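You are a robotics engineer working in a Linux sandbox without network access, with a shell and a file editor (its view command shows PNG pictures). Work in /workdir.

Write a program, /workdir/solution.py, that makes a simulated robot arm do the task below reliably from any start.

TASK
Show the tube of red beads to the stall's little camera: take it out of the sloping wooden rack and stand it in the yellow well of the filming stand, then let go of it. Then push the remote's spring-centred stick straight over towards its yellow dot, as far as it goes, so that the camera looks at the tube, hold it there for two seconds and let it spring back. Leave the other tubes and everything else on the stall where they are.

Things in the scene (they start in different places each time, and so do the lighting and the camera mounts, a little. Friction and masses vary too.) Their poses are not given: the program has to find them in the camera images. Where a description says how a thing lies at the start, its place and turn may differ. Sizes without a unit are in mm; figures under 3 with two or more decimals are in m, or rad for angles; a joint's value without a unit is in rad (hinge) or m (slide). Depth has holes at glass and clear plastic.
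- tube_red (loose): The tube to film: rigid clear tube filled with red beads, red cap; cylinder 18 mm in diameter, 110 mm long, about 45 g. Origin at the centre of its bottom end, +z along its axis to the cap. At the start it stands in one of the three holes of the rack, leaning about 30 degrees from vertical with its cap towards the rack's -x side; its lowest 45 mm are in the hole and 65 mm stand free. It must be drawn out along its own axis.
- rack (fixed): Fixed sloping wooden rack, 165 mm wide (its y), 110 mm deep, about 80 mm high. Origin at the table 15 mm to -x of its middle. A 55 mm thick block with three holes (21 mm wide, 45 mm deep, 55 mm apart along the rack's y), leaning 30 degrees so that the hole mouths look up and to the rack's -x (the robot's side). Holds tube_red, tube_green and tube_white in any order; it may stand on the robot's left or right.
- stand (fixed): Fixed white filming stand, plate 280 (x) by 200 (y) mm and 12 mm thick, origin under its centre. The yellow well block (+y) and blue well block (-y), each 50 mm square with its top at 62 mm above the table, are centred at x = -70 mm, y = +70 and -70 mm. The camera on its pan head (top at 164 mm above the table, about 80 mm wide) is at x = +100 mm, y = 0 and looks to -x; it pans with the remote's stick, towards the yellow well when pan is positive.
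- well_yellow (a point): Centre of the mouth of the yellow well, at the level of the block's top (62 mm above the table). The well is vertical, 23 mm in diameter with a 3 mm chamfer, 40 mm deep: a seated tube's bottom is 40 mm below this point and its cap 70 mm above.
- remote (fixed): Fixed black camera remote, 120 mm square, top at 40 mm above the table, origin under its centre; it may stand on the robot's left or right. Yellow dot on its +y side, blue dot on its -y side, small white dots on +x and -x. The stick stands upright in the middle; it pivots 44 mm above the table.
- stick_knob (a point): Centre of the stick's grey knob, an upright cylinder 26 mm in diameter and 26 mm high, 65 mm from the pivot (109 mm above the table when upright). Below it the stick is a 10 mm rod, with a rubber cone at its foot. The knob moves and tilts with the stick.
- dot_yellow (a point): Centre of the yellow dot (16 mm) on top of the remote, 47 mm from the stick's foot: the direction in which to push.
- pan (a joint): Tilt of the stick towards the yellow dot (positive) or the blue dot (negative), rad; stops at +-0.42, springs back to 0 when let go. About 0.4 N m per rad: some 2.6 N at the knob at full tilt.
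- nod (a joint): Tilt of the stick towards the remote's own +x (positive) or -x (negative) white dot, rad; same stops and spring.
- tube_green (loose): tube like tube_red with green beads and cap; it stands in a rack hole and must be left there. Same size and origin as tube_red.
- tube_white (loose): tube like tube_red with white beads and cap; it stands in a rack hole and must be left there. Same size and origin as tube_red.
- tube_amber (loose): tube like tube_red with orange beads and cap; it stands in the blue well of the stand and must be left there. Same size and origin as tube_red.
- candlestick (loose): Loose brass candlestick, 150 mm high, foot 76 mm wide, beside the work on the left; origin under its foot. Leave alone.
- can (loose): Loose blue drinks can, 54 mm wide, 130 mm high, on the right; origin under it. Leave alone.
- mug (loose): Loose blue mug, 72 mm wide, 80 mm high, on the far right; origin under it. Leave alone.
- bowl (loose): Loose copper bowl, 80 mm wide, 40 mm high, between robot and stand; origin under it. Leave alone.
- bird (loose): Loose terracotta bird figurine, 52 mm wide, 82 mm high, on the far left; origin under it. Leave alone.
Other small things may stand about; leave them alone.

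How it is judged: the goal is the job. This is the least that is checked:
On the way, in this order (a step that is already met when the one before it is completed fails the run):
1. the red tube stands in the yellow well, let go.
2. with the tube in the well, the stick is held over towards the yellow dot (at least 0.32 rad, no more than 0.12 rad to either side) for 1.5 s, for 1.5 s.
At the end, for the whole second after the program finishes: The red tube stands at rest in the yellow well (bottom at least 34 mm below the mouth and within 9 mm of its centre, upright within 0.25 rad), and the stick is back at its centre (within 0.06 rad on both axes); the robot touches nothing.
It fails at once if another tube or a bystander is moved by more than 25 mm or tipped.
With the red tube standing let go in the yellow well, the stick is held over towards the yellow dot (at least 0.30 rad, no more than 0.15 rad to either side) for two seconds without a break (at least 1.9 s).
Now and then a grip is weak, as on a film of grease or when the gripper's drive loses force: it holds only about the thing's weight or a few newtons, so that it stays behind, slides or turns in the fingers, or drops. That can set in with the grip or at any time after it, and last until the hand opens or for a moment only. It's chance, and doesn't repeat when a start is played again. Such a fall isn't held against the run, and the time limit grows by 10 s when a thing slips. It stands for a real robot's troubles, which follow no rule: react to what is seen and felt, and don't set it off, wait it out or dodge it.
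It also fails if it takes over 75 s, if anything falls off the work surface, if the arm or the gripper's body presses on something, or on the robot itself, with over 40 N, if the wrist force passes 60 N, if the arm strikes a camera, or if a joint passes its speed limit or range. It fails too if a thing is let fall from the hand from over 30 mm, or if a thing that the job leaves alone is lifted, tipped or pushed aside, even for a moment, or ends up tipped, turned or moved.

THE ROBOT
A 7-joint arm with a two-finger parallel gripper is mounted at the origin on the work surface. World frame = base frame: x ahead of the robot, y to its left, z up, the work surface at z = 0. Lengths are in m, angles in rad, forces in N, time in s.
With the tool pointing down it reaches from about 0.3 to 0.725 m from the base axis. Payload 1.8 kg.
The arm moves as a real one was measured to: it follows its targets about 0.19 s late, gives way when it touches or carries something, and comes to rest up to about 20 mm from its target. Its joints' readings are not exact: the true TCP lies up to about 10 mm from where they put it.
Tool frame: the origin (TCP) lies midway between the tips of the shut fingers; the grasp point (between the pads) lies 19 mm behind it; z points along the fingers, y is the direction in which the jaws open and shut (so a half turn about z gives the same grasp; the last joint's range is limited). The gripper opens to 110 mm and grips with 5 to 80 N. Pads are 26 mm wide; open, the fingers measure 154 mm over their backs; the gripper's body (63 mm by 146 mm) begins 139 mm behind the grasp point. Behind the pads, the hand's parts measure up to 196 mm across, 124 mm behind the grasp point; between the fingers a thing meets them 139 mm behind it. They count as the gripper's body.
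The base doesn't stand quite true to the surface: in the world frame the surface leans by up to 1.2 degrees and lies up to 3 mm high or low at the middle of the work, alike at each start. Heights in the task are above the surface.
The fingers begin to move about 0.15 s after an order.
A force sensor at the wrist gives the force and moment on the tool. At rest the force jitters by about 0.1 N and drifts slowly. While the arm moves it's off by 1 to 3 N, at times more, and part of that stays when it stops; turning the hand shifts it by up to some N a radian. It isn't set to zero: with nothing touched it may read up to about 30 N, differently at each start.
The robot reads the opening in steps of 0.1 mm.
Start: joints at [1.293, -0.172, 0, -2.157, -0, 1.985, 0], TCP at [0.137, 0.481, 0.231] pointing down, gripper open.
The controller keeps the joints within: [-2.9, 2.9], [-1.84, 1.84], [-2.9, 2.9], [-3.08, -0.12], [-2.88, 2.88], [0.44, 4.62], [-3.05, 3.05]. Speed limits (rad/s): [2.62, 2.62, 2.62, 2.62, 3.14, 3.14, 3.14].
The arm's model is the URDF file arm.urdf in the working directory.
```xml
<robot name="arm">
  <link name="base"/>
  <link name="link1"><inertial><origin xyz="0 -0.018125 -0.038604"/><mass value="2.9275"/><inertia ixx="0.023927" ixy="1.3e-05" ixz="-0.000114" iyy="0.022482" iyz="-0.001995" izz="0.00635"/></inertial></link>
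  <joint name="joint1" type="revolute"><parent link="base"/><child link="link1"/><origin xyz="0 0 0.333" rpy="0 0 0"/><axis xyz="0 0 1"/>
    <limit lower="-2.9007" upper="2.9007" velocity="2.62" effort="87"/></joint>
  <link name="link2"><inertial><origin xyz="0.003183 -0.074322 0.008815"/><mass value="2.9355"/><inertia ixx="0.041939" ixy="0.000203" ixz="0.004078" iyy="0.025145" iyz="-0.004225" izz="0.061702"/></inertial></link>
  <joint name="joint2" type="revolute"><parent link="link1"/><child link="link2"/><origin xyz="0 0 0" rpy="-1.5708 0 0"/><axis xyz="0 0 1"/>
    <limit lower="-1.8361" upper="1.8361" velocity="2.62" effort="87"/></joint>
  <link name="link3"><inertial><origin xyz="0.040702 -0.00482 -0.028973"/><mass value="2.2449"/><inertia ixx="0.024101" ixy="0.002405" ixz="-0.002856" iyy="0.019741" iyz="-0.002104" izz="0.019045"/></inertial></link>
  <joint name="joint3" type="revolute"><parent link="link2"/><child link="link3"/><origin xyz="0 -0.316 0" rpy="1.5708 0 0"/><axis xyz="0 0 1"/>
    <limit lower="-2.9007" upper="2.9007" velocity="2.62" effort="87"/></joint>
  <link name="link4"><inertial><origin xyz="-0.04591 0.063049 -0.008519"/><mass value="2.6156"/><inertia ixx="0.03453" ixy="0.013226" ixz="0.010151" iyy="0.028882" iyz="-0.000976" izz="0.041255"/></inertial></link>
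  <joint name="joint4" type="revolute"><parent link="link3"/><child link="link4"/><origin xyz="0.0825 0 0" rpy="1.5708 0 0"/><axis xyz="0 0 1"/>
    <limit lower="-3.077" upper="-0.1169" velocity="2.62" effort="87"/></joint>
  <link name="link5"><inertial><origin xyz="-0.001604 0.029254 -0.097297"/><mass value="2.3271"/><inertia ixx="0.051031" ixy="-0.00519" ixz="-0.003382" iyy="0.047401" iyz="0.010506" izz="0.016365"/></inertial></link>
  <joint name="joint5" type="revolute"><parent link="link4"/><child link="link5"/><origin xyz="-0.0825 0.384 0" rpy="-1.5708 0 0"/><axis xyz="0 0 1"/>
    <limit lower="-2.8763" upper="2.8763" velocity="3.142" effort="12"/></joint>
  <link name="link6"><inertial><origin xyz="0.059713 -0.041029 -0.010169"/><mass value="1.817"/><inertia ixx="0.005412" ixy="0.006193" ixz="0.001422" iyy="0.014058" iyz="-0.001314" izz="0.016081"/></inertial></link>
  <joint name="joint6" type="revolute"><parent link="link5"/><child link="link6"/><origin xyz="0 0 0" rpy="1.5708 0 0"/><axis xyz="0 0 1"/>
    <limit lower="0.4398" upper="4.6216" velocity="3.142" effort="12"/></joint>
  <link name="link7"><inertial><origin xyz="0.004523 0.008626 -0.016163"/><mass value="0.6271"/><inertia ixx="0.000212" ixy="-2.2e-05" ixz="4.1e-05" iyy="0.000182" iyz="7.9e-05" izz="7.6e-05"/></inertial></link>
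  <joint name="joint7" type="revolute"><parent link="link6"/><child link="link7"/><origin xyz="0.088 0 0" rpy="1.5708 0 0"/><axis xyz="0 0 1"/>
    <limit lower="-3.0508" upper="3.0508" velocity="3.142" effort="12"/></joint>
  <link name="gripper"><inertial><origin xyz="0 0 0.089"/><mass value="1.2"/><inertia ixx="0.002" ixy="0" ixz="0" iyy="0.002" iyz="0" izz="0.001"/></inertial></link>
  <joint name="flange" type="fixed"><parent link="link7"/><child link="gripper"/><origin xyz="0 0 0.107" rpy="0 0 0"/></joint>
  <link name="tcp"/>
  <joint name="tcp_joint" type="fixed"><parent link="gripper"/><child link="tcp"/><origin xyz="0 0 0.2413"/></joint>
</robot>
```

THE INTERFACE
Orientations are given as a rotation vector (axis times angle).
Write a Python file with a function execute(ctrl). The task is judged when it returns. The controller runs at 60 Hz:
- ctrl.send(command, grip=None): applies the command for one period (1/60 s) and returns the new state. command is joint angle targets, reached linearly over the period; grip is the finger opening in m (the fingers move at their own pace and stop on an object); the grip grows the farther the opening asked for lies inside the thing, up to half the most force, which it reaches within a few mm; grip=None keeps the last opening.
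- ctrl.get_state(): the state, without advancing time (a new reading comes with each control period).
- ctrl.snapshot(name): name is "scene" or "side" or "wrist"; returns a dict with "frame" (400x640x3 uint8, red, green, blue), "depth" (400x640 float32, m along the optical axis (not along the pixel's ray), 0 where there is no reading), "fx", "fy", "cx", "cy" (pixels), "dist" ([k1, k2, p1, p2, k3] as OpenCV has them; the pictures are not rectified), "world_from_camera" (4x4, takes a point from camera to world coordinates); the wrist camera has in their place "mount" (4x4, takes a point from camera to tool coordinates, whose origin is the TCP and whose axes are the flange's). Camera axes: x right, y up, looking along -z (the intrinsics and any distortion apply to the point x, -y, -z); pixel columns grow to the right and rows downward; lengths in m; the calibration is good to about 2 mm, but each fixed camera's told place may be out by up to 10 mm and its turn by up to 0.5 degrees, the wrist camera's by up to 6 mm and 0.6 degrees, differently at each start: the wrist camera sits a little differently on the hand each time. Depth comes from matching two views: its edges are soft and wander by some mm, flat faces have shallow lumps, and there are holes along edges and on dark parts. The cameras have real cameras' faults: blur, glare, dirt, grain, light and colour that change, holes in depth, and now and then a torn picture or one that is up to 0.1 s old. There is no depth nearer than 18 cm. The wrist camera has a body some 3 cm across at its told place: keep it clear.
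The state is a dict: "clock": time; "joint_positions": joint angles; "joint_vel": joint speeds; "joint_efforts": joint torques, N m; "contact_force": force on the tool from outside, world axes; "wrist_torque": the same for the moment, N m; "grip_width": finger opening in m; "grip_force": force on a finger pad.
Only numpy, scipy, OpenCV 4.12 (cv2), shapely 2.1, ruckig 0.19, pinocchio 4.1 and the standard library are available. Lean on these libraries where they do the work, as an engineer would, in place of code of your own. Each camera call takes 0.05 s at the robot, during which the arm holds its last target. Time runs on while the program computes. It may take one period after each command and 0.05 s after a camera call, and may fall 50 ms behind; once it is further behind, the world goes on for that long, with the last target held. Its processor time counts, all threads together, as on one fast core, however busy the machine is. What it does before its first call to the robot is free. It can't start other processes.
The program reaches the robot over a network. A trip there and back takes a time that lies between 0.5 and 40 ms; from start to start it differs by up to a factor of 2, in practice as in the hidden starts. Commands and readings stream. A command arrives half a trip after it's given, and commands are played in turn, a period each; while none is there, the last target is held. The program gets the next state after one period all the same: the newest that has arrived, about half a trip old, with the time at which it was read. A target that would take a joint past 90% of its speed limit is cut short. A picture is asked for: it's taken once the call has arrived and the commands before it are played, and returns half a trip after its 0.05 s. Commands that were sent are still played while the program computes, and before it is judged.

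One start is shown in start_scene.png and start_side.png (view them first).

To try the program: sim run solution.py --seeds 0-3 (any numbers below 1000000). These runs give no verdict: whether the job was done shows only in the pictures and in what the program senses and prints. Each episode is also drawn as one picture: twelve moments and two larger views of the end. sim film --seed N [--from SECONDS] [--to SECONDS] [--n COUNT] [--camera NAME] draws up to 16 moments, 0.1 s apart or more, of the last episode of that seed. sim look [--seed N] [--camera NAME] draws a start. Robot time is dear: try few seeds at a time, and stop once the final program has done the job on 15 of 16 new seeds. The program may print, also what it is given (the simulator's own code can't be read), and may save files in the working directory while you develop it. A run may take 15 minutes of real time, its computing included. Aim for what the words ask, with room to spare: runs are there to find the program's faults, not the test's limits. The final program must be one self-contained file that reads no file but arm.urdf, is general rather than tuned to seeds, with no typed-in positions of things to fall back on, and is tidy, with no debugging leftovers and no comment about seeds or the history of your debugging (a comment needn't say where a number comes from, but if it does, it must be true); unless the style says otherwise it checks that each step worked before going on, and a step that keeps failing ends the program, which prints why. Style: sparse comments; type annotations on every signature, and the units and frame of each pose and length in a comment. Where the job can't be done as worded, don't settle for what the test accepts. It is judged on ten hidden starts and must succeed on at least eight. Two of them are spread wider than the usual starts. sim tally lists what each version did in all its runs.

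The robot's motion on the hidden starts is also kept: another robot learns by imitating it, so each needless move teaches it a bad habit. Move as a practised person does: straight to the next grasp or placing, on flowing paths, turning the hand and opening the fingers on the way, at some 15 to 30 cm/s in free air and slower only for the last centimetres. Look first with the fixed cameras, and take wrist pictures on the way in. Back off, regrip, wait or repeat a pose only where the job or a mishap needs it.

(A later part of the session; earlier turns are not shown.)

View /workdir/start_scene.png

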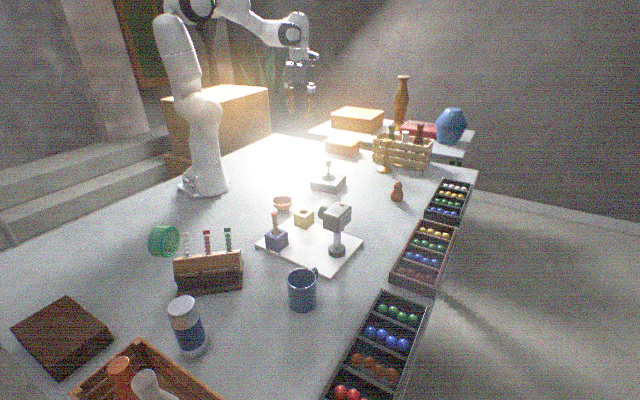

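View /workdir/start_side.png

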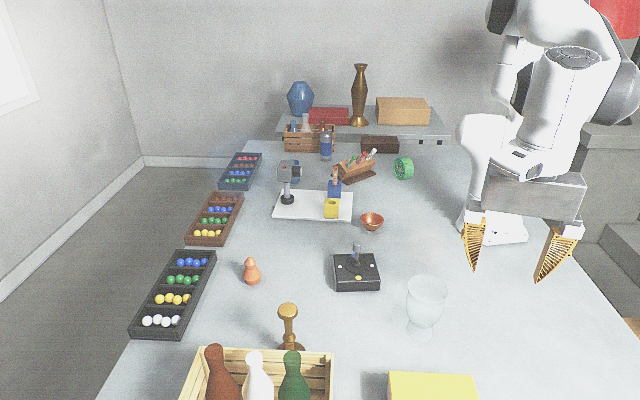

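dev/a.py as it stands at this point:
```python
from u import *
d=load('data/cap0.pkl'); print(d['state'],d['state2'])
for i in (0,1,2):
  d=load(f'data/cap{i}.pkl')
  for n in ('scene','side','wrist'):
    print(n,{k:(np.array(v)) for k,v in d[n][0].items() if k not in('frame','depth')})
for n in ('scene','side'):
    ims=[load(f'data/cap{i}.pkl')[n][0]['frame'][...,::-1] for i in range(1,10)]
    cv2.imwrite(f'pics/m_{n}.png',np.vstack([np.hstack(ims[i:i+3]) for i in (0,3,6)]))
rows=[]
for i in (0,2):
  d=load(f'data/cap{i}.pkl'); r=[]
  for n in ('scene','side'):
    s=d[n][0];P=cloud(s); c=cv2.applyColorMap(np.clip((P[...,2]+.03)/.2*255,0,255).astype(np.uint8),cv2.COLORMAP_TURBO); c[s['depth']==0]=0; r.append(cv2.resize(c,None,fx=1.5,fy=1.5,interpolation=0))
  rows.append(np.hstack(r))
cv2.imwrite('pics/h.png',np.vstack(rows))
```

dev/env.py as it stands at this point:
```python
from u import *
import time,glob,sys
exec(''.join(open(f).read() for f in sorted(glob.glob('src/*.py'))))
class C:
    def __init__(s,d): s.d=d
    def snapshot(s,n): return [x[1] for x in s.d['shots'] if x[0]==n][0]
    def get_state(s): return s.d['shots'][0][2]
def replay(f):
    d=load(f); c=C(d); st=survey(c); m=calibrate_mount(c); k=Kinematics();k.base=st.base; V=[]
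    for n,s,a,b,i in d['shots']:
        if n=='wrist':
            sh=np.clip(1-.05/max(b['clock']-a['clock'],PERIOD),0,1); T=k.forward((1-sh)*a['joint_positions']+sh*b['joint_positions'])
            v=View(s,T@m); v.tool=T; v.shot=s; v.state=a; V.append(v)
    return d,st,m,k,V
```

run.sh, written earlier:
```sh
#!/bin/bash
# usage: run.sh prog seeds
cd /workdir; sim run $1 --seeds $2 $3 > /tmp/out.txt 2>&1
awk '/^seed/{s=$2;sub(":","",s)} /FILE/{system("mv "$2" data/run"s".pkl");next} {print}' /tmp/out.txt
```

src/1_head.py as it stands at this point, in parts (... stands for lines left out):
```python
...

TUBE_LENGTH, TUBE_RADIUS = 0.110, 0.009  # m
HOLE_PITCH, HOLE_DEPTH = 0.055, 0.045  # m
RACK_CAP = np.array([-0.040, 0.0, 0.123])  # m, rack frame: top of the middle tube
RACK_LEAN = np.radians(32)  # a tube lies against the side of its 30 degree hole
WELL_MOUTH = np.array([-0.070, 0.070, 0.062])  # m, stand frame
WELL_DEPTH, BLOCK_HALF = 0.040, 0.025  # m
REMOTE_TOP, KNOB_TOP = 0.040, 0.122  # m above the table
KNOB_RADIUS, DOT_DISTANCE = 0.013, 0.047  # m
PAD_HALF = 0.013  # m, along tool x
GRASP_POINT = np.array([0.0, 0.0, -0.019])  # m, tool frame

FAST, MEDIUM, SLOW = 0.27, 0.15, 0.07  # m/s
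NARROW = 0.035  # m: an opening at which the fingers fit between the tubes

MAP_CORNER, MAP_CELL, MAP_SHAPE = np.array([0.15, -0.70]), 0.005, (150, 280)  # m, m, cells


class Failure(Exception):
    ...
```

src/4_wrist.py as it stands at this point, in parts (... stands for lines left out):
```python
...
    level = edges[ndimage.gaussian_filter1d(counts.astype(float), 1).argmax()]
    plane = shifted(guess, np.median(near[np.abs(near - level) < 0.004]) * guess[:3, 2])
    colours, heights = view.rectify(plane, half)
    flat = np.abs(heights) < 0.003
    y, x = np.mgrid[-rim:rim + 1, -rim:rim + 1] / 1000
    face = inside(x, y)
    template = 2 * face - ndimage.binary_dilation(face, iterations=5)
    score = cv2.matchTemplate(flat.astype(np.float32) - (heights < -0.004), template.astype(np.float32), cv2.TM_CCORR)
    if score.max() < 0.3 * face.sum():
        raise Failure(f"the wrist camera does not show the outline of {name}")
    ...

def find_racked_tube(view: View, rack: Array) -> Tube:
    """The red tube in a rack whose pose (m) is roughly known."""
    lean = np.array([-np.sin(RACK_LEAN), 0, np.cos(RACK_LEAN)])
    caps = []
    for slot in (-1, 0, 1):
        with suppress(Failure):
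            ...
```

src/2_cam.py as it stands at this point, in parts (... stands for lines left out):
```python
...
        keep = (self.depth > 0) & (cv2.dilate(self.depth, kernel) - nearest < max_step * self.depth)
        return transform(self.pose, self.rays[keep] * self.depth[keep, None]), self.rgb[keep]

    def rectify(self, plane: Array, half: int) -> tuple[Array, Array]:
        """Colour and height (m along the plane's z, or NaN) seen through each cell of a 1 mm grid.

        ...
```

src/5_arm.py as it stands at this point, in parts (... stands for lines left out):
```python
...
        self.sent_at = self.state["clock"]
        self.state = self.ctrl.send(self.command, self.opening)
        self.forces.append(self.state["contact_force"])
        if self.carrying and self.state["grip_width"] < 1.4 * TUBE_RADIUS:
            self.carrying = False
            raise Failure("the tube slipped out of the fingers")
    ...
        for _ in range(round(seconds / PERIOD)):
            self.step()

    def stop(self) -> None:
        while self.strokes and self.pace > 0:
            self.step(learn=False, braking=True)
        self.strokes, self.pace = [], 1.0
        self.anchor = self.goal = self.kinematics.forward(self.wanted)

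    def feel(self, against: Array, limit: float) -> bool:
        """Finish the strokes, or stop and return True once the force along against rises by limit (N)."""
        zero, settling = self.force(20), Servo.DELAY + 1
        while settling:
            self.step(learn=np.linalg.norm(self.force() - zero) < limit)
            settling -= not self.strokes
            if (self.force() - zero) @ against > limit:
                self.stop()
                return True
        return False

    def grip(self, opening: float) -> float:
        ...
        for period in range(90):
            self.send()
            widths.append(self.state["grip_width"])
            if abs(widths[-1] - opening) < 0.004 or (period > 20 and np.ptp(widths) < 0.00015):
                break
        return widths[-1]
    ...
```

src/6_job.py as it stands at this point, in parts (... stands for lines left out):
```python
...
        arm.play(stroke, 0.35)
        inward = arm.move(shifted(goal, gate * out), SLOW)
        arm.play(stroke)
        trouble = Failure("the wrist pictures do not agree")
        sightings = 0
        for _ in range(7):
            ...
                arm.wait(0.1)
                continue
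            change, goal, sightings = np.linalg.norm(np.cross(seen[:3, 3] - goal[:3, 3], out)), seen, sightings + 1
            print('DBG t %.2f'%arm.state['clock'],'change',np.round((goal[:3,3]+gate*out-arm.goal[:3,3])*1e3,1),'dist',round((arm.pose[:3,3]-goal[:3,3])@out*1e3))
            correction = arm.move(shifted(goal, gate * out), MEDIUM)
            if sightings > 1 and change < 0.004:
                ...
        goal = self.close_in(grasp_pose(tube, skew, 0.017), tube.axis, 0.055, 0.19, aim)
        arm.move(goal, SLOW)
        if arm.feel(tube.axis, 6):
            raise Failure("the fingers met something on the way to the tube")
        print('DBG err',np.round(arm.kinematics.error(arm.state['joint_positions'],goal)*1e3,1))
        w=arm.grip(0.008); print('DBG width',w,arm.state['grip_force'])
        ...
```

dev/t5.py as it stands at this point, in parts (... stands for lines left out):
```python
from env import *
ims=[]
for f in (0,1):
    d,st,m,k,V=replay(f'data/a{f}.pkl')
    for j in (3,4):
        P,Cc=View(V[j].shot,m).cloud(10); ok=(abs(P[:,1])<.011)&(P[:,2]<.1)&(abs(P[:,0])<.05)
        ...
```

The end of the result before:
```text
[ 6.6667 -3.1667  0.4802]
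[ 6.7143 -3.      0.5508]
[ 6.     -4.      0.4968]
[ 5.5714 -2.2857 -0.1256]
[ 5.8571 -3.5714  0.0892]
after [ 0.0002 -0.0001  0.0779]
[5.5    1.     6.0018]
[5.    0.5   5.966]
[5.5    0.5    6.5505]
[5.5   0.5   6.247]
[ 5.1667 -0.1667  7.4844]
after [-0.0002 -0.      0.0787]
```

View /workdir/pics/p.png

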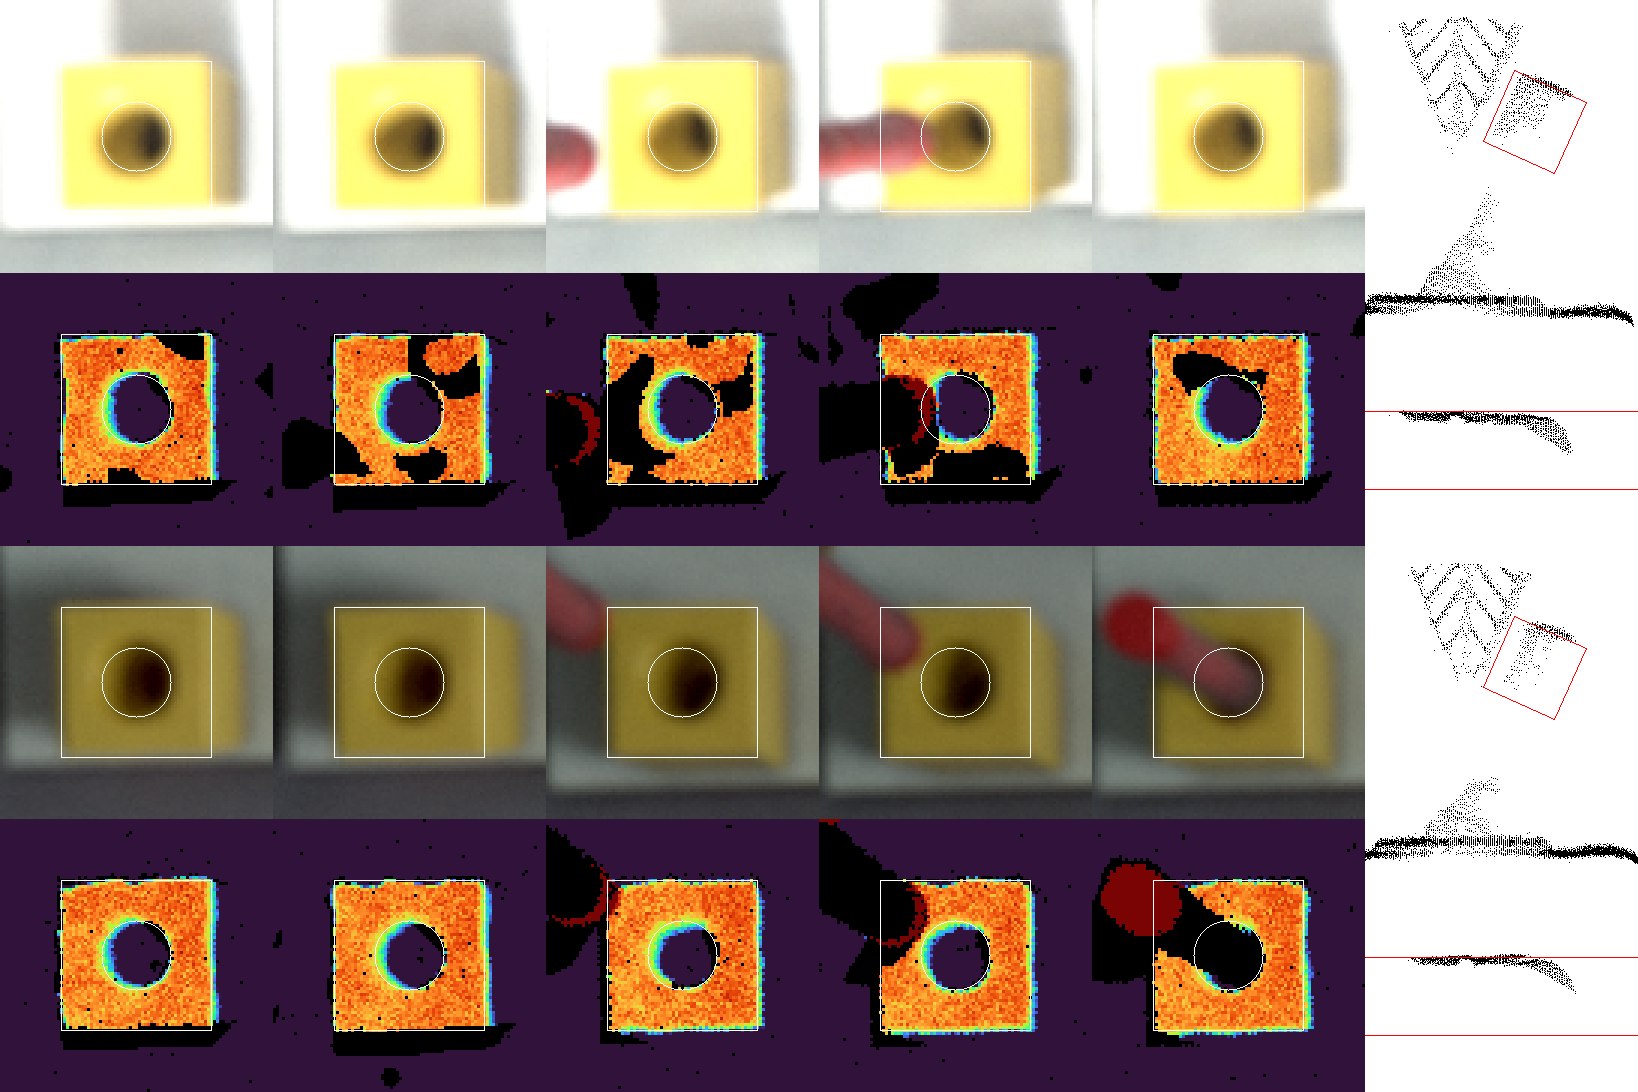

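```bash
cd /workdir; python3 - <<'E'
def sub(f,*pairs):
    s=open(f).read()
    for a,b in pairs:
        assert a in s,a
        s=s.replace(a,b)
    open(f,'w').write(s)
sub('src/1_head.py',("np.radians(32)","np.radians(33)"),("NARROW = 0.035","NARROW = 0.033"),("[-0.040, 0.0, 0.123]","[-0.042, 0.0, 0.123]"),
("PAD_HALF = 0.013  # m, along tool x\n","PIVOT_TO_TOP, FULL_TILT = 0.078, 0.42  # m from the stick's pivot to the knob's top; rad\n"),
("WELL_DEPTH, BLOCK_HALF = 0.040, 0.025","WELL_DEPTH, WELL_RADIUS, BLOCK_HALF = 0.040, 0.0115, 0.025"))
sub('src/4_wrist.py',("np.abs(heights) < 0.003","np.abs(heights) < 0.002"),("heights < -0.004","heights < -0.002"),("> 0.013)","> WELL_RADIUS)"))
sub('src/2_cam.py',('''    def rectify''','''    def patch(self, centre: Array, radius: float) -> tuple[Array, Array]:
        """The points (m) within a radius (m) of a centre (m), and their colours."""
        keep = (self.depth > 0) & (np.abs(self.depth + localise(self.pose, centre)[2]) < radius)
        points = transform(self.pose, self.rays[keep] * self.depth[keep, None])
        near = np.linalg.norm(points - centre, axis=1) < radius
        return points[near], self.rgb[keep][near]

    def rectify'''))
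open('src/3_survey.py','a').write('''def spot_fallen_tube(ctrl: Any, stall: Stall) -> Array | None:
    """Where (m) the fixed cameras see the most red that was not there at the start, if anywhere."""
    best, place = 3.0, None
    for name, first in zip(("scene", "side"), stall.views):
        before, now = (redness(cv2.GaussianBlur(rgb, (0, 0), 1)) for rgb in (first.rgb, ctrl.snapshot(name)["frame"]))
        behind = transform(first.pose, first.rays * first.depth[..., None])
        reachable = (np.hypot(behind[..., 0], behind[..., 1]) < 0.85) & (np.abs(behind[..., 2] - 0.035) < 0.055)
        gain = (now - cv2.dilate(np.maximum(before, 0), np.ones((3, 3), np.uint8))) * reachable
        labels, count = ndimage.label(gain > 0.08)
        sums = ndimage.sum_labels(gain, labels, np.arange(1, count + 1))
        if count and sums.max() > best:
            best, place = sums.max(), np.median(behind[labels == sums.argmax() + 1], axis=0)
    return place


''')
open('src/4_wrist.py','a').write('''def find_held_tube(view: View, expected: Tube) -> Tube:
    """The tube between the pads, from its opaque cap and bottom rim; view and tubes in the tool frame."""
    between = (view.depth > 0) & (np.abs(view.rays @ view.pose[1, :3] * view.depth + view.pose[1, 3]) < 0.0055)
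    points = transform(view.pose, view.rays[between] * view.depth[between, None]) * [1, 0, 1]
    cap = points[(np.linalg.norm(points - GRASP_POINT, axis=1) < 0.045) & (redness(view.rgb[between]) > 0.15)]
    cap_seen = len(cap) > 60
    start = np.median(cap, axis=0) if cap_seen else expected.top
    distance = np.linalg.norm(points - start, axis=1)
    far_end = (distance > 0.085) & (distance < (0.116 if cap_seen else 0.125))
    if far_end.sum() < 8:
        raise Failure("the wrist camera does not show the held tube's bottom")
    rim = points[far_end & (distance < np.sort(distance[far_end])[4] + 0.006)]
    axis = unit(start - np.median(rim, axis=0))
    for _ in range(3):
        front = np.cross(axis, [0, 1, 0])
        top = expected.top
        if cap_seen:
            top = np.percentile(cap @ axis, 85) * axis + (np.percentile(cap @ front, 90) - TUBE_RADIUS) * front
        bottom = (np.median(rim @ axis) - 0.002) * axis + (np.percentile(rim @ front, 80) - TUBE_RADIUS) * front
        axis = unit(top - bottom)
    return Tube(top if cap_seen else bottom + TUBE_LENGTH * axis, axis)


def find_fallen_tube(view: View, place: Array) -> Tube:
    """The red tube lying near a place (m). Its clear body is red without depth, its cap red with depth."""
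    def lifted(cells: Array, height: float) -> Array:
        spot, eye = plane[:3, 3] + cells.mean(axis=0), view.pose[:3, 3]
        return spot + (eye - spot) * height / eye[2]

    plane = make_pose(np.eye(3), place * [1, 1, 0])
    colours, heights = view.rectify(plane, 160)
    y, x = np.mgrid[-160:161, -160:161] / 1000
    grid, red = np.dstack([x, y, 0 * x]), redness(cv2.GaussianBlur(colours, (0, 0), 1.5))
    labels, count = ndimage.label(ndimage.binary_opening(np.isnan(heights) & (red > 0.07), iterations=3))
    body = grid[labels == np.bincount(labels.ravel())[1:].argmax() + 1] if count else []
    if len(body) < 450:
        raise Failure("the wrist camera does not show the fallen tube")
    lengthwise, sideways, _ = np.linalg.svd(body - body.mean(axis=0), full_matrices=False)[2]
    along = (grid - body.mean(axis=0)) @ lengthwise
    line = np.abs((grid - body.mean(axis=0)) @ sideways) < 0.005
    ends = []
    for sign in (-1, 1):
        beyond = sign * along - np.max(sign * (body - body.mean(axis=0)) @ lengthwise)
        tip = line & (np.abs(beyond - 0.003) < 0.007)
        solid = tip & ~np.isnan(heights)
        if solid.sum() < 10:
            raise Failure("the wrist camera does not show both ends of the fallen tube")
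        height = max(np.percentile(heights[solid], 90) - TUBE_RADIUS, TUBE_RADIUS)
        ends.append((np.clip(red[solid], 0, None).sum(), lifted(grid[tip], height)))
    (_, bottom), (_, cap) = sorted(ends, key=lambda end: end[0])
    axis = unit(cap - bottom)
    return Tube(cap + 0.006 * axis, axis)


def tube_is_seated(view: View, mouth: Array) -> bool:
    """Whether the red cap stands where a seated tube's does over the mouth's rough pose (m)."""
    try:
        expected = find_well(view, mouth)[:3, 3] + (TUBE_LENGTH - WELL_DEPTH) * UP
        cap, colour = find_disc(view, expected, UP, TUBE_RADIUS, "the red cap")
    except Failure:
        return False
    return redness(colour) > 0.15 and abs(cap[2] - expected[2]) < 0.004 and np.linalg.norm(cap - expected) < 0.016


def stick_tilt(view: View, pivot: Array, tool: Array) -> tuple[float, float]:
    """Pan and nod (rad) of the pushed stick; pivot's pose (m) has its y towards the yellow dot."""
    def off_knob(angles: Array) -> Array:
        x, y, z = (points @ pin.exp3(np.array([-angles[0], angles[1], 0]))).T
        return np.maximum(np.hypot(x, y) - KNOB_RADIUS, z - PIVOT_TO_TOP)

    points = view.patch(transform(pivot, np.array([0, 0.02, 0.07])), 0.04)[0]
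    _, across, ahead = localise(tool, points).T
    points = localise(pivot, points[np.abs(across) > 0.006 - 0.5 * ahead])  # without the tapering fingers
    points = points[np.linalg.norm(points, axis=1) > 0.056]
    if len(points) < 40:
        raise Failure("the wrist camera does not show the pushed knob")
    fit = optimize.least_squares(off_knob, [0.38, 0.0], loss="cauchy", f_scale=0.001, max_nfev=25)
    return fit.x[0], fit.x[1]


''')
sub('src/5_arm.py',('''    def feel(self, against: Array, limit: float) -> bool:
        """Finish the strokes, or stop and return True once the force along against rises by limit (N)."""
''','''    def feel(self, against: Array, limit: float, give: float = 0.0) -> bool:
        """Finish the strokes, or stop and return True once the force along against rises by limit (N).

        The path gives way to sideways forces at give (m/s per N).
        """
'''),('''            if (self.force() - zero) @ against > limit:
                self.stop()
                return True
''','''            force = self.force() - zero
            if force @ against > limit:
                self.stop()
                return True
            sideways = force - force @ against * against
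            drift = give * PERIOD * (sideways - np.clip(sideways, -1.5, 1.5))
            self.anchor, self.goal = shifted(self.anchor, drift), shifted(self.goal, drift)
'''),("(period > 20 and","(period > 14 and"),("< 1.4 * TUBE_RADIUS","< SQUEEZE + 0.003"))
sub('src/1_head.py',("\nMAP_CORNER,","SQUEEZE = 0.007  # m: the opening asked for to hold a tube\n\nMAP_CORNER,"))
E
cat > src/6_job.py <<'E'
# ---------------------------------------------------------------- the job

def hand_rotation(jaws: Array, fingers: Array) -> Array:
    return np.column_stack([np.cross(jaws, fingers), jaws, fingers])


def grasp_pose(tube: Tube, skew: float) -> Array:
    """TCP pose (m) with level jaws round the tube near its cap, the fingers steeper than it by skew (rad)."""
    jaws = unit(np.cross(UP, tube.axis))
    rotation = hand_rotation(jaws, pin.exp3(-skew * jaws) @ -tube.axis)
    return make_pose(rotation, tube.point(0.017) - rotation @ GRASP_POINT)


def in_hand(tube: Tube, tool: Array) -> Tube:
    """The tube in the tool frame once the pads, at a TCP pose (m), have centred it."""
    return Tube(localise(tool, tube.top) * [1, 0, 1], unit(tube.axis @ tool[:3, :3] * [1, 0, 1]))


def seating_pose(held: Tube, rotation: Array, mouth: Array, spin: float = 0.0) -> Array:
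    """TCP pose (m) that seats the held tube (tool frame): rotation, tipped upright and spun (rad) about it."""
    rotation = pin.exp3(spin * UP) @ turn_between(rotation @ held.axis, UP) @ rotation
    return make_pose(rotation, mouth[:3, 3] - WELL_DEPTH * UP - rotation @ held.point(TUBE_LENGTH))


def pushing_pose(knob: Array, direction: Array, rough_jaws: Array) -> Array:
    """TCP pose (m) behind the knob's top (m), with the back of a finger facing along the direction."""
    jaws = direction if rough_jaws @ direction > 0 else -direction
    return make_pose(hand_rotation(jaws, -UP), knob - 0.040 * direction - 0.026 * UP)


class Job:
    # m, tool frame: outer corners of the fingers, the gripper's body, the wrist and its camera
    HAND = np.array([[side * x, share * y, z] for side in (-1, 1) for share in (-1, -0.5, 0, 0.5, 1)
                     for x, y, z in ((0.013, 0.045, -0.05), (0.013, 0.06, -0.095), (0.032, 0.075, -0.14),
                                     (0.032, 0.075, -0.19), (0.05, 0.05, -0.25), (0.06, 0.06, -0.33))]
                    + [[0.095, y, -0.205] for y in (-0.03, 0.01)])

    def __init__(self, ctrl: Any) -> None:
        kinematics = Kinematics()
        self.stall = survey(ctrl)
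        kinematics.base = self.stall.base
        self.arm = Arm(ctrl, kinematics, calibrate_mount(ctrl))
        self.obstacles = ndimage.maximum_filter(np.maximum(self.stall.heights, 0), 9)  # m
        self.mouth = make_pose(self.stall.stand[:3, :3], transform(self.stall.stand, WELL_MOUTH))  # m
        self.held = Tube(GRASP_POINT, -UP)  # m, tool frame
        self.way_out = UP

    def height_under(self, points: Array) -> Array:
        """Height (m) of the tallest thing under or just beside each point (m)."""
        cells = np.round((points[:, :2] - MAP_CORNER) / MAP_CELL).astype(int)
        return self.obstacles[tuple(np.clip(cells, 0, np.array(MAP_SHAPE) - 1).T)]

    def hand_is_clear(self, pose: Array) -> bool:
        corners = transform(pose, self.HAND)
        return bool(np.all(corners[:, 2] > self.height_under(corners) + 0.005))

    def travel(self, pose: Array) -> Stroke:
        """Start a sweep to a pose (m), arching over the stall as far as needed."""
        arm = self.arm
        if np.linalg.norm(pose[:2, 3] - arm.goal[:2, 3]) < 0.06:
            return arm.move(pose, FAST)
        route = Stroke(arm.goal, pose, FAST, sweep=True)
        tallest = self.height_under(route.start + [route.offset(share) for share in np.linspace(0, 1, 30)]).max()
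        floor = max(0.19, tallest + (TUBE_LENGTH + 0.005 if arm.carrying else 0.04))  # glass is not in the map
        rise, drop = (max(floor - end[2, 3], 0) for end in (arm.goal, pose))
        if rise > 0:
            arm.play(arm.move(shifted(arm.goal, rise * UP), MEDIUM), 0.5)
        stroke = arm.move(shifted(pose, drop * UP), FAST, sweep=True)
        if drop > 0:
            arm.play(stroke, 0.55)
            arm.move(pose, MEDIUM)
        return stroke

    def close_in(self, goal: Array, gate: float, aim: Callable[[View], Array], run_in: float = 0.065) -> Array:
        """Come in to gate (m) short of a goal pose (m), which aim corrects during the last run_in (m)."""
        arm, out = self.arm, self.way_out
        stroke = self.travel(shifted(goal, (gate + run_in) * out))
        arm.play(stroke, 0.35)
        inward = arm.move(shifted(goal, gate * out), SLOW)
        arm.play(stroke)
        trouble, sighted = Failure("the wrist pictures do not agree"), False
        for _ in range(7):
            view = arm.look()
            try:
                seen = aim(view)
            except Failure as failure:
                trouble = failure
                print('DBG',failure)
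                arm.wait(0.1)
                continue
            settled = sighted and np.linalg.norm(np.cross(seen[:3, 3] - goal[:3, 3], out)) < 0.004
            goal, sighted = seen, True
            print('DBG t %.2f'%arm.state['clock'],'change',np.round((goal[:3,3]+gate*out-arm.goal[:3,3])*1e3,1),'dist',round((arm.pose[:3,3]-goal[:3,3])@out*1e3))
            correction = arm.move(shifted(goal, gate * out), MEDIUM)
            if settled:
                arm.play(inward, 0.23)
                return goal
            arm.play(correction)
            arm.wait(0.05)
        raise trouble

    def plan_seating(self, held: Tube, start: Array, joints: Array, margin: float, spins: int) -> Array | None:
        """The seating pose (m) that needs the least turn from a start pose (m) at these joints, if any does."""
        for spin in sorted(0.35 * np.arange(-spins, spins + 1), key=abs):
            seat = seating_pose(held, start[:3, :3], self.mouth, spin)
            route = [shifted(seat, 0.14 * UP), seat]
            if self.hand_is_clear(seat) and self.arm.kinematics.follow(joints, route, margin) is not None:
                return seat
        return None

    def plan_grasp(self, tube: Tube, grasps: list[Array], spins: int) -> tuple[Array, Array]:
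        """The first of the grasp poses (m) from which the tube can be seated, and its seating pose (m)."""
        for margin in (0.2, 0.02):
            for grasp in filter(self.hand_is_clear, grasps):
                above = shifted(grasp, 0.13 * self.way_out)
                joints = self.arm.kinematics.follow(self.arm.wanted, [above, grasp, above], margin)
                seat = None if joints is None else self.plan_seating(in_hand(tube, grasp), above, joints, margin, spins)
                if seat is not None:
                    return grasp, seat
        raise Failure("the tube is out of reach, or there is no room for the hand")

    def close_on(self, tube: Tube) -> None:
        arm = self.arm
        width = arm.grip(SQUEEZE)
        if not SQUEEZE + 0.004 < width < 2 * TUBE_RADIUS + 0.004:
            raise Failure("the fingers did not close on the tube")
        arm.carrying, self.held = True, in_hand(tube, arm.pose)

    def take_from_rack(self) -> Array:
        """Draw the red tube out of its hole; returns the planned seating pose (m)."""
        def aim(view: View) -> Array:
            nonlocal tube
            tube = find_racked_tube(view, rack)
            return grasp_pose(tube, skew)

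        arm, rack = self.arm, self.stall.rack
        tube = Tube(transform(rack, RACK_CAP + [0, self.stall.slot * HOLE_PITCH, 0]), rack[:3, :3] @ RACK_AXIS)
        self.way_out = tube.axis
        grasp, seat = self.plan_grasp(tube, [grasp_pose(tube, a) for a in np.radians([12, 20, 28, 4, 36])], 1)
        skew = np.arccos(-grasp[:3, 2] @ tube.axis)
        print('DBG skew',np.degrees(skew).round(),'rack',rack[:2,3])
        arm.opening = NARROW
        grasp = self.close_in(grasp, 0.055, aim)
        arm.move(grasp, SLOW)
        if arm.feel(tube.axis, 5):
            raise Failure("the fingers met something on the way to the tube")
        print('DBG err',np.round(arm.kinematics.error(arm.state['joint_positions'],grasp)*1e3,1))
        self.close_on(tube)
        arm.play(arm.move(shifted(grasp, (HOLE_DEPTH + 0.085) * tube.axis), MEDIUM), 0.45)
        return seat

    def take_from_table(self, place: Array) -> Array:
        """Pick up the tube where it fell, near a place (m); returns the planned seating pose (m)."""
        arm, self.way_out = self.arm, UP
        outward = unit(place * [1, 1, 0])
        lookout = np.clip(place @ outward - 0.07, 0.3, 0.62) * outward + 0.2 * UP
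        arm.opening = 0.046
        arm.play(self.travel(make_pose(hand_rotation(np.cross(outward, UP), -UP), lookout)))
        last = None
        for _ in range(10):
            arm.wait(0.3)
            tube = find_fallen_tube(arm.look(), place)
            print('DBG fallen',tube,place)
            if last is not None and np.linalg.norm(tube.top - last.top) < 0.003:
                break
            last, place = tube, tube.point(TUBE_LENGTH / 2)
        else:
            raise Failure("the fallen tube is still rolling")
        slope = np.arcsin(tube.axis[2])
        grasps = [grasp_pose(Tube(tube.top, pin.exp3(twist * UP) @ tube.axis), max(steepness - slope, 0.2))
                  for twist in (0, -0.2, 0.2) for steepness in np.radians([50, 62, 74])]
        grasp, seat = self.plan_grasp(tube, grasps, 8)
        arm.play(self.travel(shifted(grasp, (0.19 - grasp[2, 3]) * UP)), 0.3)
        arm.play(arm.move(shifted(grasp, 0.045 * UP), MEDIUM), 0.15)
        arm.move(grasp, 0.035)
        if arm.feel(UP, 4):
            print('DBG touched',arm.pose[2,3]-grasp[2,3])
            if arm.pose[2, 3] - grasp[2, 3] > 0.03:
                raise Failure("the fingers met something beside the fallen tube")
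            arm.play(arm.move(shifted(arm.pose, 0.0015 * UP), SLOW))
        self.close_on(tube)
        arm.play(arm.move(shifted(arm.goal, 0.15 * UP), MEDIUM), 0.3)
        return seat

    def stand_in_well(self, seat: Array) -> None:
        """Lower the held tube into the yellow well, at about a seating pose (m), and let go."""
        def aim(view: View) -> Array:
            self.mouth = find_well(view, self.mouth)
            view.pose = arm.mount
            with suppress(Failure):
                self.held = find_held_tube(view, self.held)
                print('DBG held',np.round(self.held.top*1e3,1),np.round(self.held.point(.11)*1e3,1))
            return seating_pose(self.held, seat[:3, :3], self.mouth)

        arm = self.arm
        for attempt in range(4):
            self.way_out = UP
            seat = self.close_in(seat, WELL_DEPTH + 0.015, aim, run_in=0.015 if attempt else 0.065)
            arm.move(seat, 0.045)
            blocked = arm.feel(UP, 5, give=0.004)
            print('DBG touch',blocked,np.round(arm.kinematics.error(arm.state['joint_positions'],seat)*1e3,1))
            if not blocked or arm.pose[2, 3] - seat[2, 3] < 0.012:
                break
        else:
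            raise Failure("the tube does not go into the well")
        arm.carrying = False
        arm.grip(NARROW)
        arm.play(arm.move(shifted(arm.goal, 0.105 * UP), MEDIUM), 0.25)
        if not tube_is_seated(arm.look(), self.mouth):
            raise Failure("the tube is not seen standing in the well")

    def back_off(self) -> None:
        arm = self.arm
        arm.stop()
        arm.play(arm.move(shifted(arm.goal, max(0.2 - arm.goal[2, 3], 0) * self.way_out), MEDIUM))
        arm.wait(0.3)

    def inspect_well(self) -> bool:
        arm = self.arm
        arm.play(self.travel(make_pose(hand_rotation(-self.mouth[:3, 1], -UP), self.mouth[:3, 3] + 0.17 * UP)))
        arm.wait(0.2)
        return any(tube_is_seated(arm.look(), self.mouth) for _ in range(3))

    def move_tube(self) -> None:
        arm, fallen_at = self.arm, None
        for _ in range(5):
            try:
                self.stand_in_well(self.take_from_rack() if fallen_at is None else self.take_from_table(fallen_at))
                return
            except Failure as failure:
                if arm.carrying:
                    raise
                print(f"Looking for the tube again: {failure}.")
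            arm.opening = NARROW
            self.back_off()
            fallen_at = None
            with suppress(Failure):
                find_racked_tube(arm.look(), self.stall.rack)
                continue
            fallen_at = spot_fallen_tube(arm.ctrl, self.stall)
            print('DBG spotted',fallen_at)
            if fallen_at is None:
                fallen_at = arm.pose[:3, 3]
            if np.linalg.norm(fallen_at[:2] - self.mouth[:2, 3]) < 0.12 and self.inspect_well():
                return
        raise Failure("five tries did not get the tube into the well")

    def push_stick(self) -> None:
        def aim(view: View) -> Array:
            nonlocal knob, direction
            knob, direction = find_stick(view, knob)
            return pushing_pose(knob, direction, start[:3, 1])

        arm, remote, self.way_out = self.arm, self.stall.remote, UP
        knob, direction = remote[:3, 3] + KNOB_TOP * UP, remote[:3, 1]
        start = pushing_pose(knob, direction, arm.goal[:3, 1] + unit(np.cross(knob, UP)))
        arm.opening = 0.0
        start = self.close_in(start, 0.05, aim)
        arm.play(arm.move(start, SLOW), 0.15)
        arm.move(shifted(start, 0.075 * direction), 0.045)
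        if not arm.feel(-direction, 5.5):
            raise Failure("the stick's stop was not felt")
        release_at = arm.state["clock"] + 2.1
        arm.hold(0.2)
        pivot = make_pose(hand_rotation(direction, UP), knob - PIVOT_TO_TOP * UP)
        pan, nod = stick_tilt(arm.look(), pivot, arm.pose)
        print('DBG pan nod',round(pan,3),round(nod,3),'travel',np.round(localise(start,arm.pose[:3,3])*1e3,1))
        if pan < FULL_TILT - 0.06 or abs(nod) > 0.09:
            raise Failure(f"the stick is held at pan {pan:.2f} rad and nod {nod:.2f} rad")
        arm.hold(release_at - arm.state["clock"])
        arm.play(arm.move(start, MEDIUM), 0.3)
        arm.play(arm.move(shifted(start, 0.08 * UP), MEDIUM))
        arm.wait(0.1)
        if np.linalg.norm((find_stick(arm.look(), knob)[0] - knob)[:2]) > 0.004:
            raise Failure("the stick did not spring back")

    def pan_camera(self) -> None:
        for _ in range(3):
            try:
                self.push_stick()
                return
            except Failure as failure:
                print(f"Backing off the stick: {failure}.")
                self.back_off()
        raise Failure("three tries did not hold the stick over")


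def execute(ctrl: Any) -> None:
    cv2.setNumThreads(1)
    try:
        job = Job(ctrl)
        job.move_tube()
        job.pan_camera()
    except Failure as failure:
        print(f"Gave up: {failure}.")
    else:
        print("Done: the red tube stands in the yellow well, and the stick was held over and let back.")
E
python3 - <<'E'
def sub(f,*pairs):
    s=open(f).read()
    for a,b in pairs:
        assert a in s,a
        s=s.replace(a,b)
    open(f,'w').write(s)
sub('/workdir/src/1_head.py',("RACK_LEAN = np.radians(33)  # a tube lies against the side of its 30 degree hole","RACK_AXIS = np.array([-0.5446, 0.0, 0.8387])  # rack frame: 33 degrees over, as a tube lies against its hole"))
sub('/workdir/src/4_wrist.py',("    lean = np.array([-np.sin(RACK_LEAN), 0, np.cos(RACK_LEAN)])\n",""),("@ lean","@ RACK_AXIS"))
sub('/workdir/src/5_arm.py',('''    def stop(self''','''    def hold(self, seconds: float) -> None:
        """Keep the last joint targets, and with them the force that the hand exerts."""
        for _ in range(round(seconds / PERIOD)):
            self.send()

    def stop(self'''))
E
cat > dev/t7.py <<'E'
from env import *
for f in (0,1):
    d,st,m,k,V=replay(f'data/a{f}.pkl')
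    for j in (3,4):
        t=time.time();T=find_held_tube(View(V[j].shot,m),Tube(np.array([-.004,0,-.037]),-UP)); print(T.top,T.point(.11),time.time()-t)
    kn,di=find_stick(V[7],st.remote[:3,3]+KNOB_TOP*UP); print(stick_tilt(V[8],make_pose(hand_rotation(di,UP),kn-.078*UP),V[8].tool))
    print(tube_is_seated(V[5],make_pose(st.stand[:3,:3],transform(st.stand,WELL_MOUTH))))
    class L:
        def snapshot(s,n): return [x[1] for x in d['shots'] if x[0]==n][-1]
    print(spot_fallen_tube(L(),st),transform(st.stand,WELL_MOUTH))
E
OMP_NUM_THREADS=1 python3 dev/t7.py && cat src/*.py dev/rec.py > dev/p.py && dev/run.sh dev/p.py 2-7
```

```text
[-0.0075  0.     -0.0397] [0.0211 0.     0.0665] 0.0027742385864257812
[-0.0073  0.     -0.0396] [0.0214 0.     0.0666] 0.0025305747985839844
(np.float64(0.3774675609968804), np.float64(-0.0276786333688877))
False
[ 0.4239 -0.1251  0.0044] [ 0.4986 -0.0287  0.062 ]
[-0.0028  0.     -0.0372] [0.0151 0.     0.0713] 0.003228425979614258
[-0.0024  0.     -0.0373] [0.0148 0.     0.0713] 0.0033431053161621094
(np.float64(0.378953395646251), np.float64(-0.01817886661817259))
True
[ 0.3421  0.3291 -0.0034] [0.4608 0.1254 0.062 ]
seed 2: ran (21.05 s, 0.57 s of it while the program computed)
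  peaks (forces smoothed over 0.04 s; joint_speed as a share of its limit): {'wrist_N': 7.94, 'joint_speed': 0.29}
  printed:
    DBG skew 20.0 rack [0.605 0.34 ]
    DBG t 2.98 change [-7.1 -6.5  7.6] dist 95
    DBG t 3.52 change [-0.6  1.   0. ] dist 73
    DBG err [-0.8 -0.2  0.9  0.2  0.2 -0.4]
    DBG held [ -7.9   0.  -36. ] [31.5  0.  66.6]
    DBG t 7.73 change [  3.  -11.7   4.5] dist 102
    DBG held [ -7.9   0.  -35.9] [32.3  0.  66.5]
    DBG t 8.29 change [0.  0.6 0.5] dist 73
    DBG touch False [-0.3 -0.1 -0.4 -0.4  1.   0. ]
    DBG t 13.20 change [ -2.4 -11.7   9.4] dist 92
    DBG t 13.78 change [ 0.2 -0.7 -0.9] dist 66
    DBG pan nod 0.415 -0.032 travel [ -0.  -45.4   1.7]
    Done: the red tube stands in the yellow well, and the stick was held over and let back.
seed 3: ran (23.16 s, 0.64 s of it while the program computed)
  peaks (forces smoothed over 0.04 s; joint_speed as a share of its limit): {'wrist_N': 7.34, 'joint_speed': 0.43}
  printed:
    DBG skew 12.0 rack [ 0.5 -0.4]
    DBG t 5.08 change [-5.1 -8.6  1.8] dist 104
    DBG t 5.62 change [ 0.4  1.1 -0.4] dist 75
    DBG err [-1.5  0.2  0.6  2.6  0.4 -3.3]
    DBG held [ -5.    0.  -35.5] [18.8  0.  71.9]
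    DBG t 10.58 change [ 8.2 -9.8  3.8] dist 101
    DBG held [ -5.    0.  -35.5] [18.8  0.  71.9]
    DBG t 11.15 change [-0.1  0.9 -0.4] dist 73
    DBG touch False [-0.5 -0.2 -0.8 -1.3  1.4  0.4]
    DBG t 15.34 change [ 8.3 -2.7  6.1] dist 95
    DBG t 15.88 change [-0.2  0.4 -0.3] dist 70
    DBG pan nod 0.38 -0.03 travel [  0.4 -43.1   0.5]
    Done: the red tube stands in the yellow well, and the stick was held over and let back.
seed 4: ran (21.52 s, 0.54 s of it while the program computed)
  peaks (forces smoothed over 0.04 s; joint_speed as a share of its limit): {'wrist_N': 7.4, 'joint_speed': 0.32}
  printed:
    DBG skew 20.0 rack [0.48 0.3 ]
    DBG t 3.29 change [6.3 3.3 5.1] dist 104
    DBG t 3.81 change [ 0.4 -0.4  0.4] dist 76
    DBG err [-0.5  0.2  1.3 -0.4  0.  -0.5]
    DBG held [ -8.3   0.  -36.1] [32.4  0.  66.1]
    DBG t 8.06 change [ 7.9 -5.9  1.8] dist 104
    DBG held [ -8.3   0.  -36.1] [32.3  0.  66.2]
    DBG t 8.59 change [-0.4 -0.2 -0. ] dist 75
    DBG touch True [-0.6 -0.4 -0.8 -0.6  2.   0.1]
    DBG t 13.78 change [-2.5 -6.5  5.9] dist 95
    DBG t 14.29 change [-1.4 -0.1 -0. ] dist 71
    DBG pan nod 0.387 -0.02 travel [ -0.5 -41.9   1.5]
    Done: the red tube stands in the yellow well, and the stick was held over and let back.
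seed 5: ran (24.39 s, 0.62 s of it while the program computed)
  peaks (forces smoothed over 0.04 s; joint_speed as a share of its limit): {'wrist_N': 7.46, 'joint_speed': 0.35}
  printed:
    DBG skew 12.0 rack [ 0.48  -0.405]
    DBG t 5.72 change [-6.  -4.6  4.6] dist 100
    DBG t 6.24 change [-0.   0.5  0.1] dist 75
    DBG err [-0.6  0.5  2.1  0.9 -2.2 -0.7]
    DBG held [ -2.9   0.  -38.8] [22.2  0.  68.4]
    DBG t 11.62 change [ 6.7 -5.1  2.6] dist 103
    DBG held [ -2.8   0.  -38.8] [21.9  0.  68.4]
    DBG t 12.13 change [-0.1 -0.1 -1. ] dist 78
    DBG touch False [-0.7 -0.5 -1.  -0.8  2.2 -0. ]
    DBG t 16.48 change [ 0.3 -0.   5.5] dist 96
    DBG t 17.23 change [ 0.2 -0.   0.1] dist 53
    DBG pan nod 0.385 -0.028 travel [ -0.1 -42.9   0.2]
    Done: the red tube stands in the yellow well, and the stick was held over and let back.
seed 6: ran (21.27 s, 0.42 s of it while the program computed)
  peaks (forces smoothed over 0.04 s; joint_speed as a share of its limit): {'wrist_N': 7.44, 'joint_speed': 0.31}
  printed:
    DBG skew 12.0 rack [0.445 0.405]
    DBG t 2.92 change [1.3 1.4 5.1] dist 101
    DBG t 3.48 change [ 0.4 -0.2  0.1] dist 73
    DBG err [-0.4  0.2  1.4 -0.1 -0.6 -1.9]
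    DBG held [ -5.5   0.  -37.1] [18.9  0.  70.1]
    DBG t 8.09 change [ 4.5 -8.9 -0.4] dist 106
    DBG held [ -5.5   0.  -37.3] [18.5  0.  70.1]
    DBG t 8.60 change [-0.4  0.1  0.2] dist 76
    DBG touch False [-0.6 -0.6 -0.3 -0.2  1.8 -0.5]
    DBG t 13.52 change [-5.4 -6.8  1.9] dist 99
    DBG t 14.03 change [0.5 0.  0.4] dist 71
    DBG pan nod 0.388 -0.024 travel [ -1.2 -42.5   1.1]
    Done: the red tube stands in the yellow well, and the stick was held over and let back.
seed 7: ran (21.42 s, 0.52 s of it while the program computed)
  peaks (forces smoothed over 0.04 s; joint_speed as a share of its limit): {'wrist_N': 7.1, 'joint_speed': 0.49}
  printed:
    DBG skew 28.0 rack [ 0.4  -0.22]
    DBG t 4.05 change [ 2.  -8.1  3.8] dist 106
    DBG t 4.58 change [0.4 0.2 0.6] dist 74
    DBG err [-0.9  0.6  1.4  1.4 -1.  -0.9]
    DBG held [-10.4   0.  -33.9] [43.3  0.  62.1]
    DBG t 8.81 change [  2.4 -13.5   3.3] dist 101
    DBG held [-10.   0. -34.] [43.4  0.  62.1]
    DBG t 9.38 change [-0.3  1.  -0.9] dist 70
    DBG touch False [-0.2 -0.4 -0.2 -1.4  1.1  0.3]
    DBG t 13.73 change [ 3.4 -5.   4.6] dist 96
    DBG t 14.22 change [0.6 2.7 0.4] dist 72
    DBG pan nod 0.369 -0.03 travel [  0.7 -42.7   0.1]
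    Done: the red tube stands in the yellow well, and the stick was held over and let back.
seed 2 drawn, picture: /workdir/pics/film_20_2.png
seed 3 drawn, picture: /workdir/pics/film_20_3.png
seed 4 drawn, picture: /workdir/pics/film_20_4.png
seed 5 drawn, picture: /workdir/pics/film_20_5.png
seed 6 drawn, picture: /workdir/pics/film_20_6.png
seed 7 drawn, picture: /workdir/pics/film_20_7.png
6 run
```

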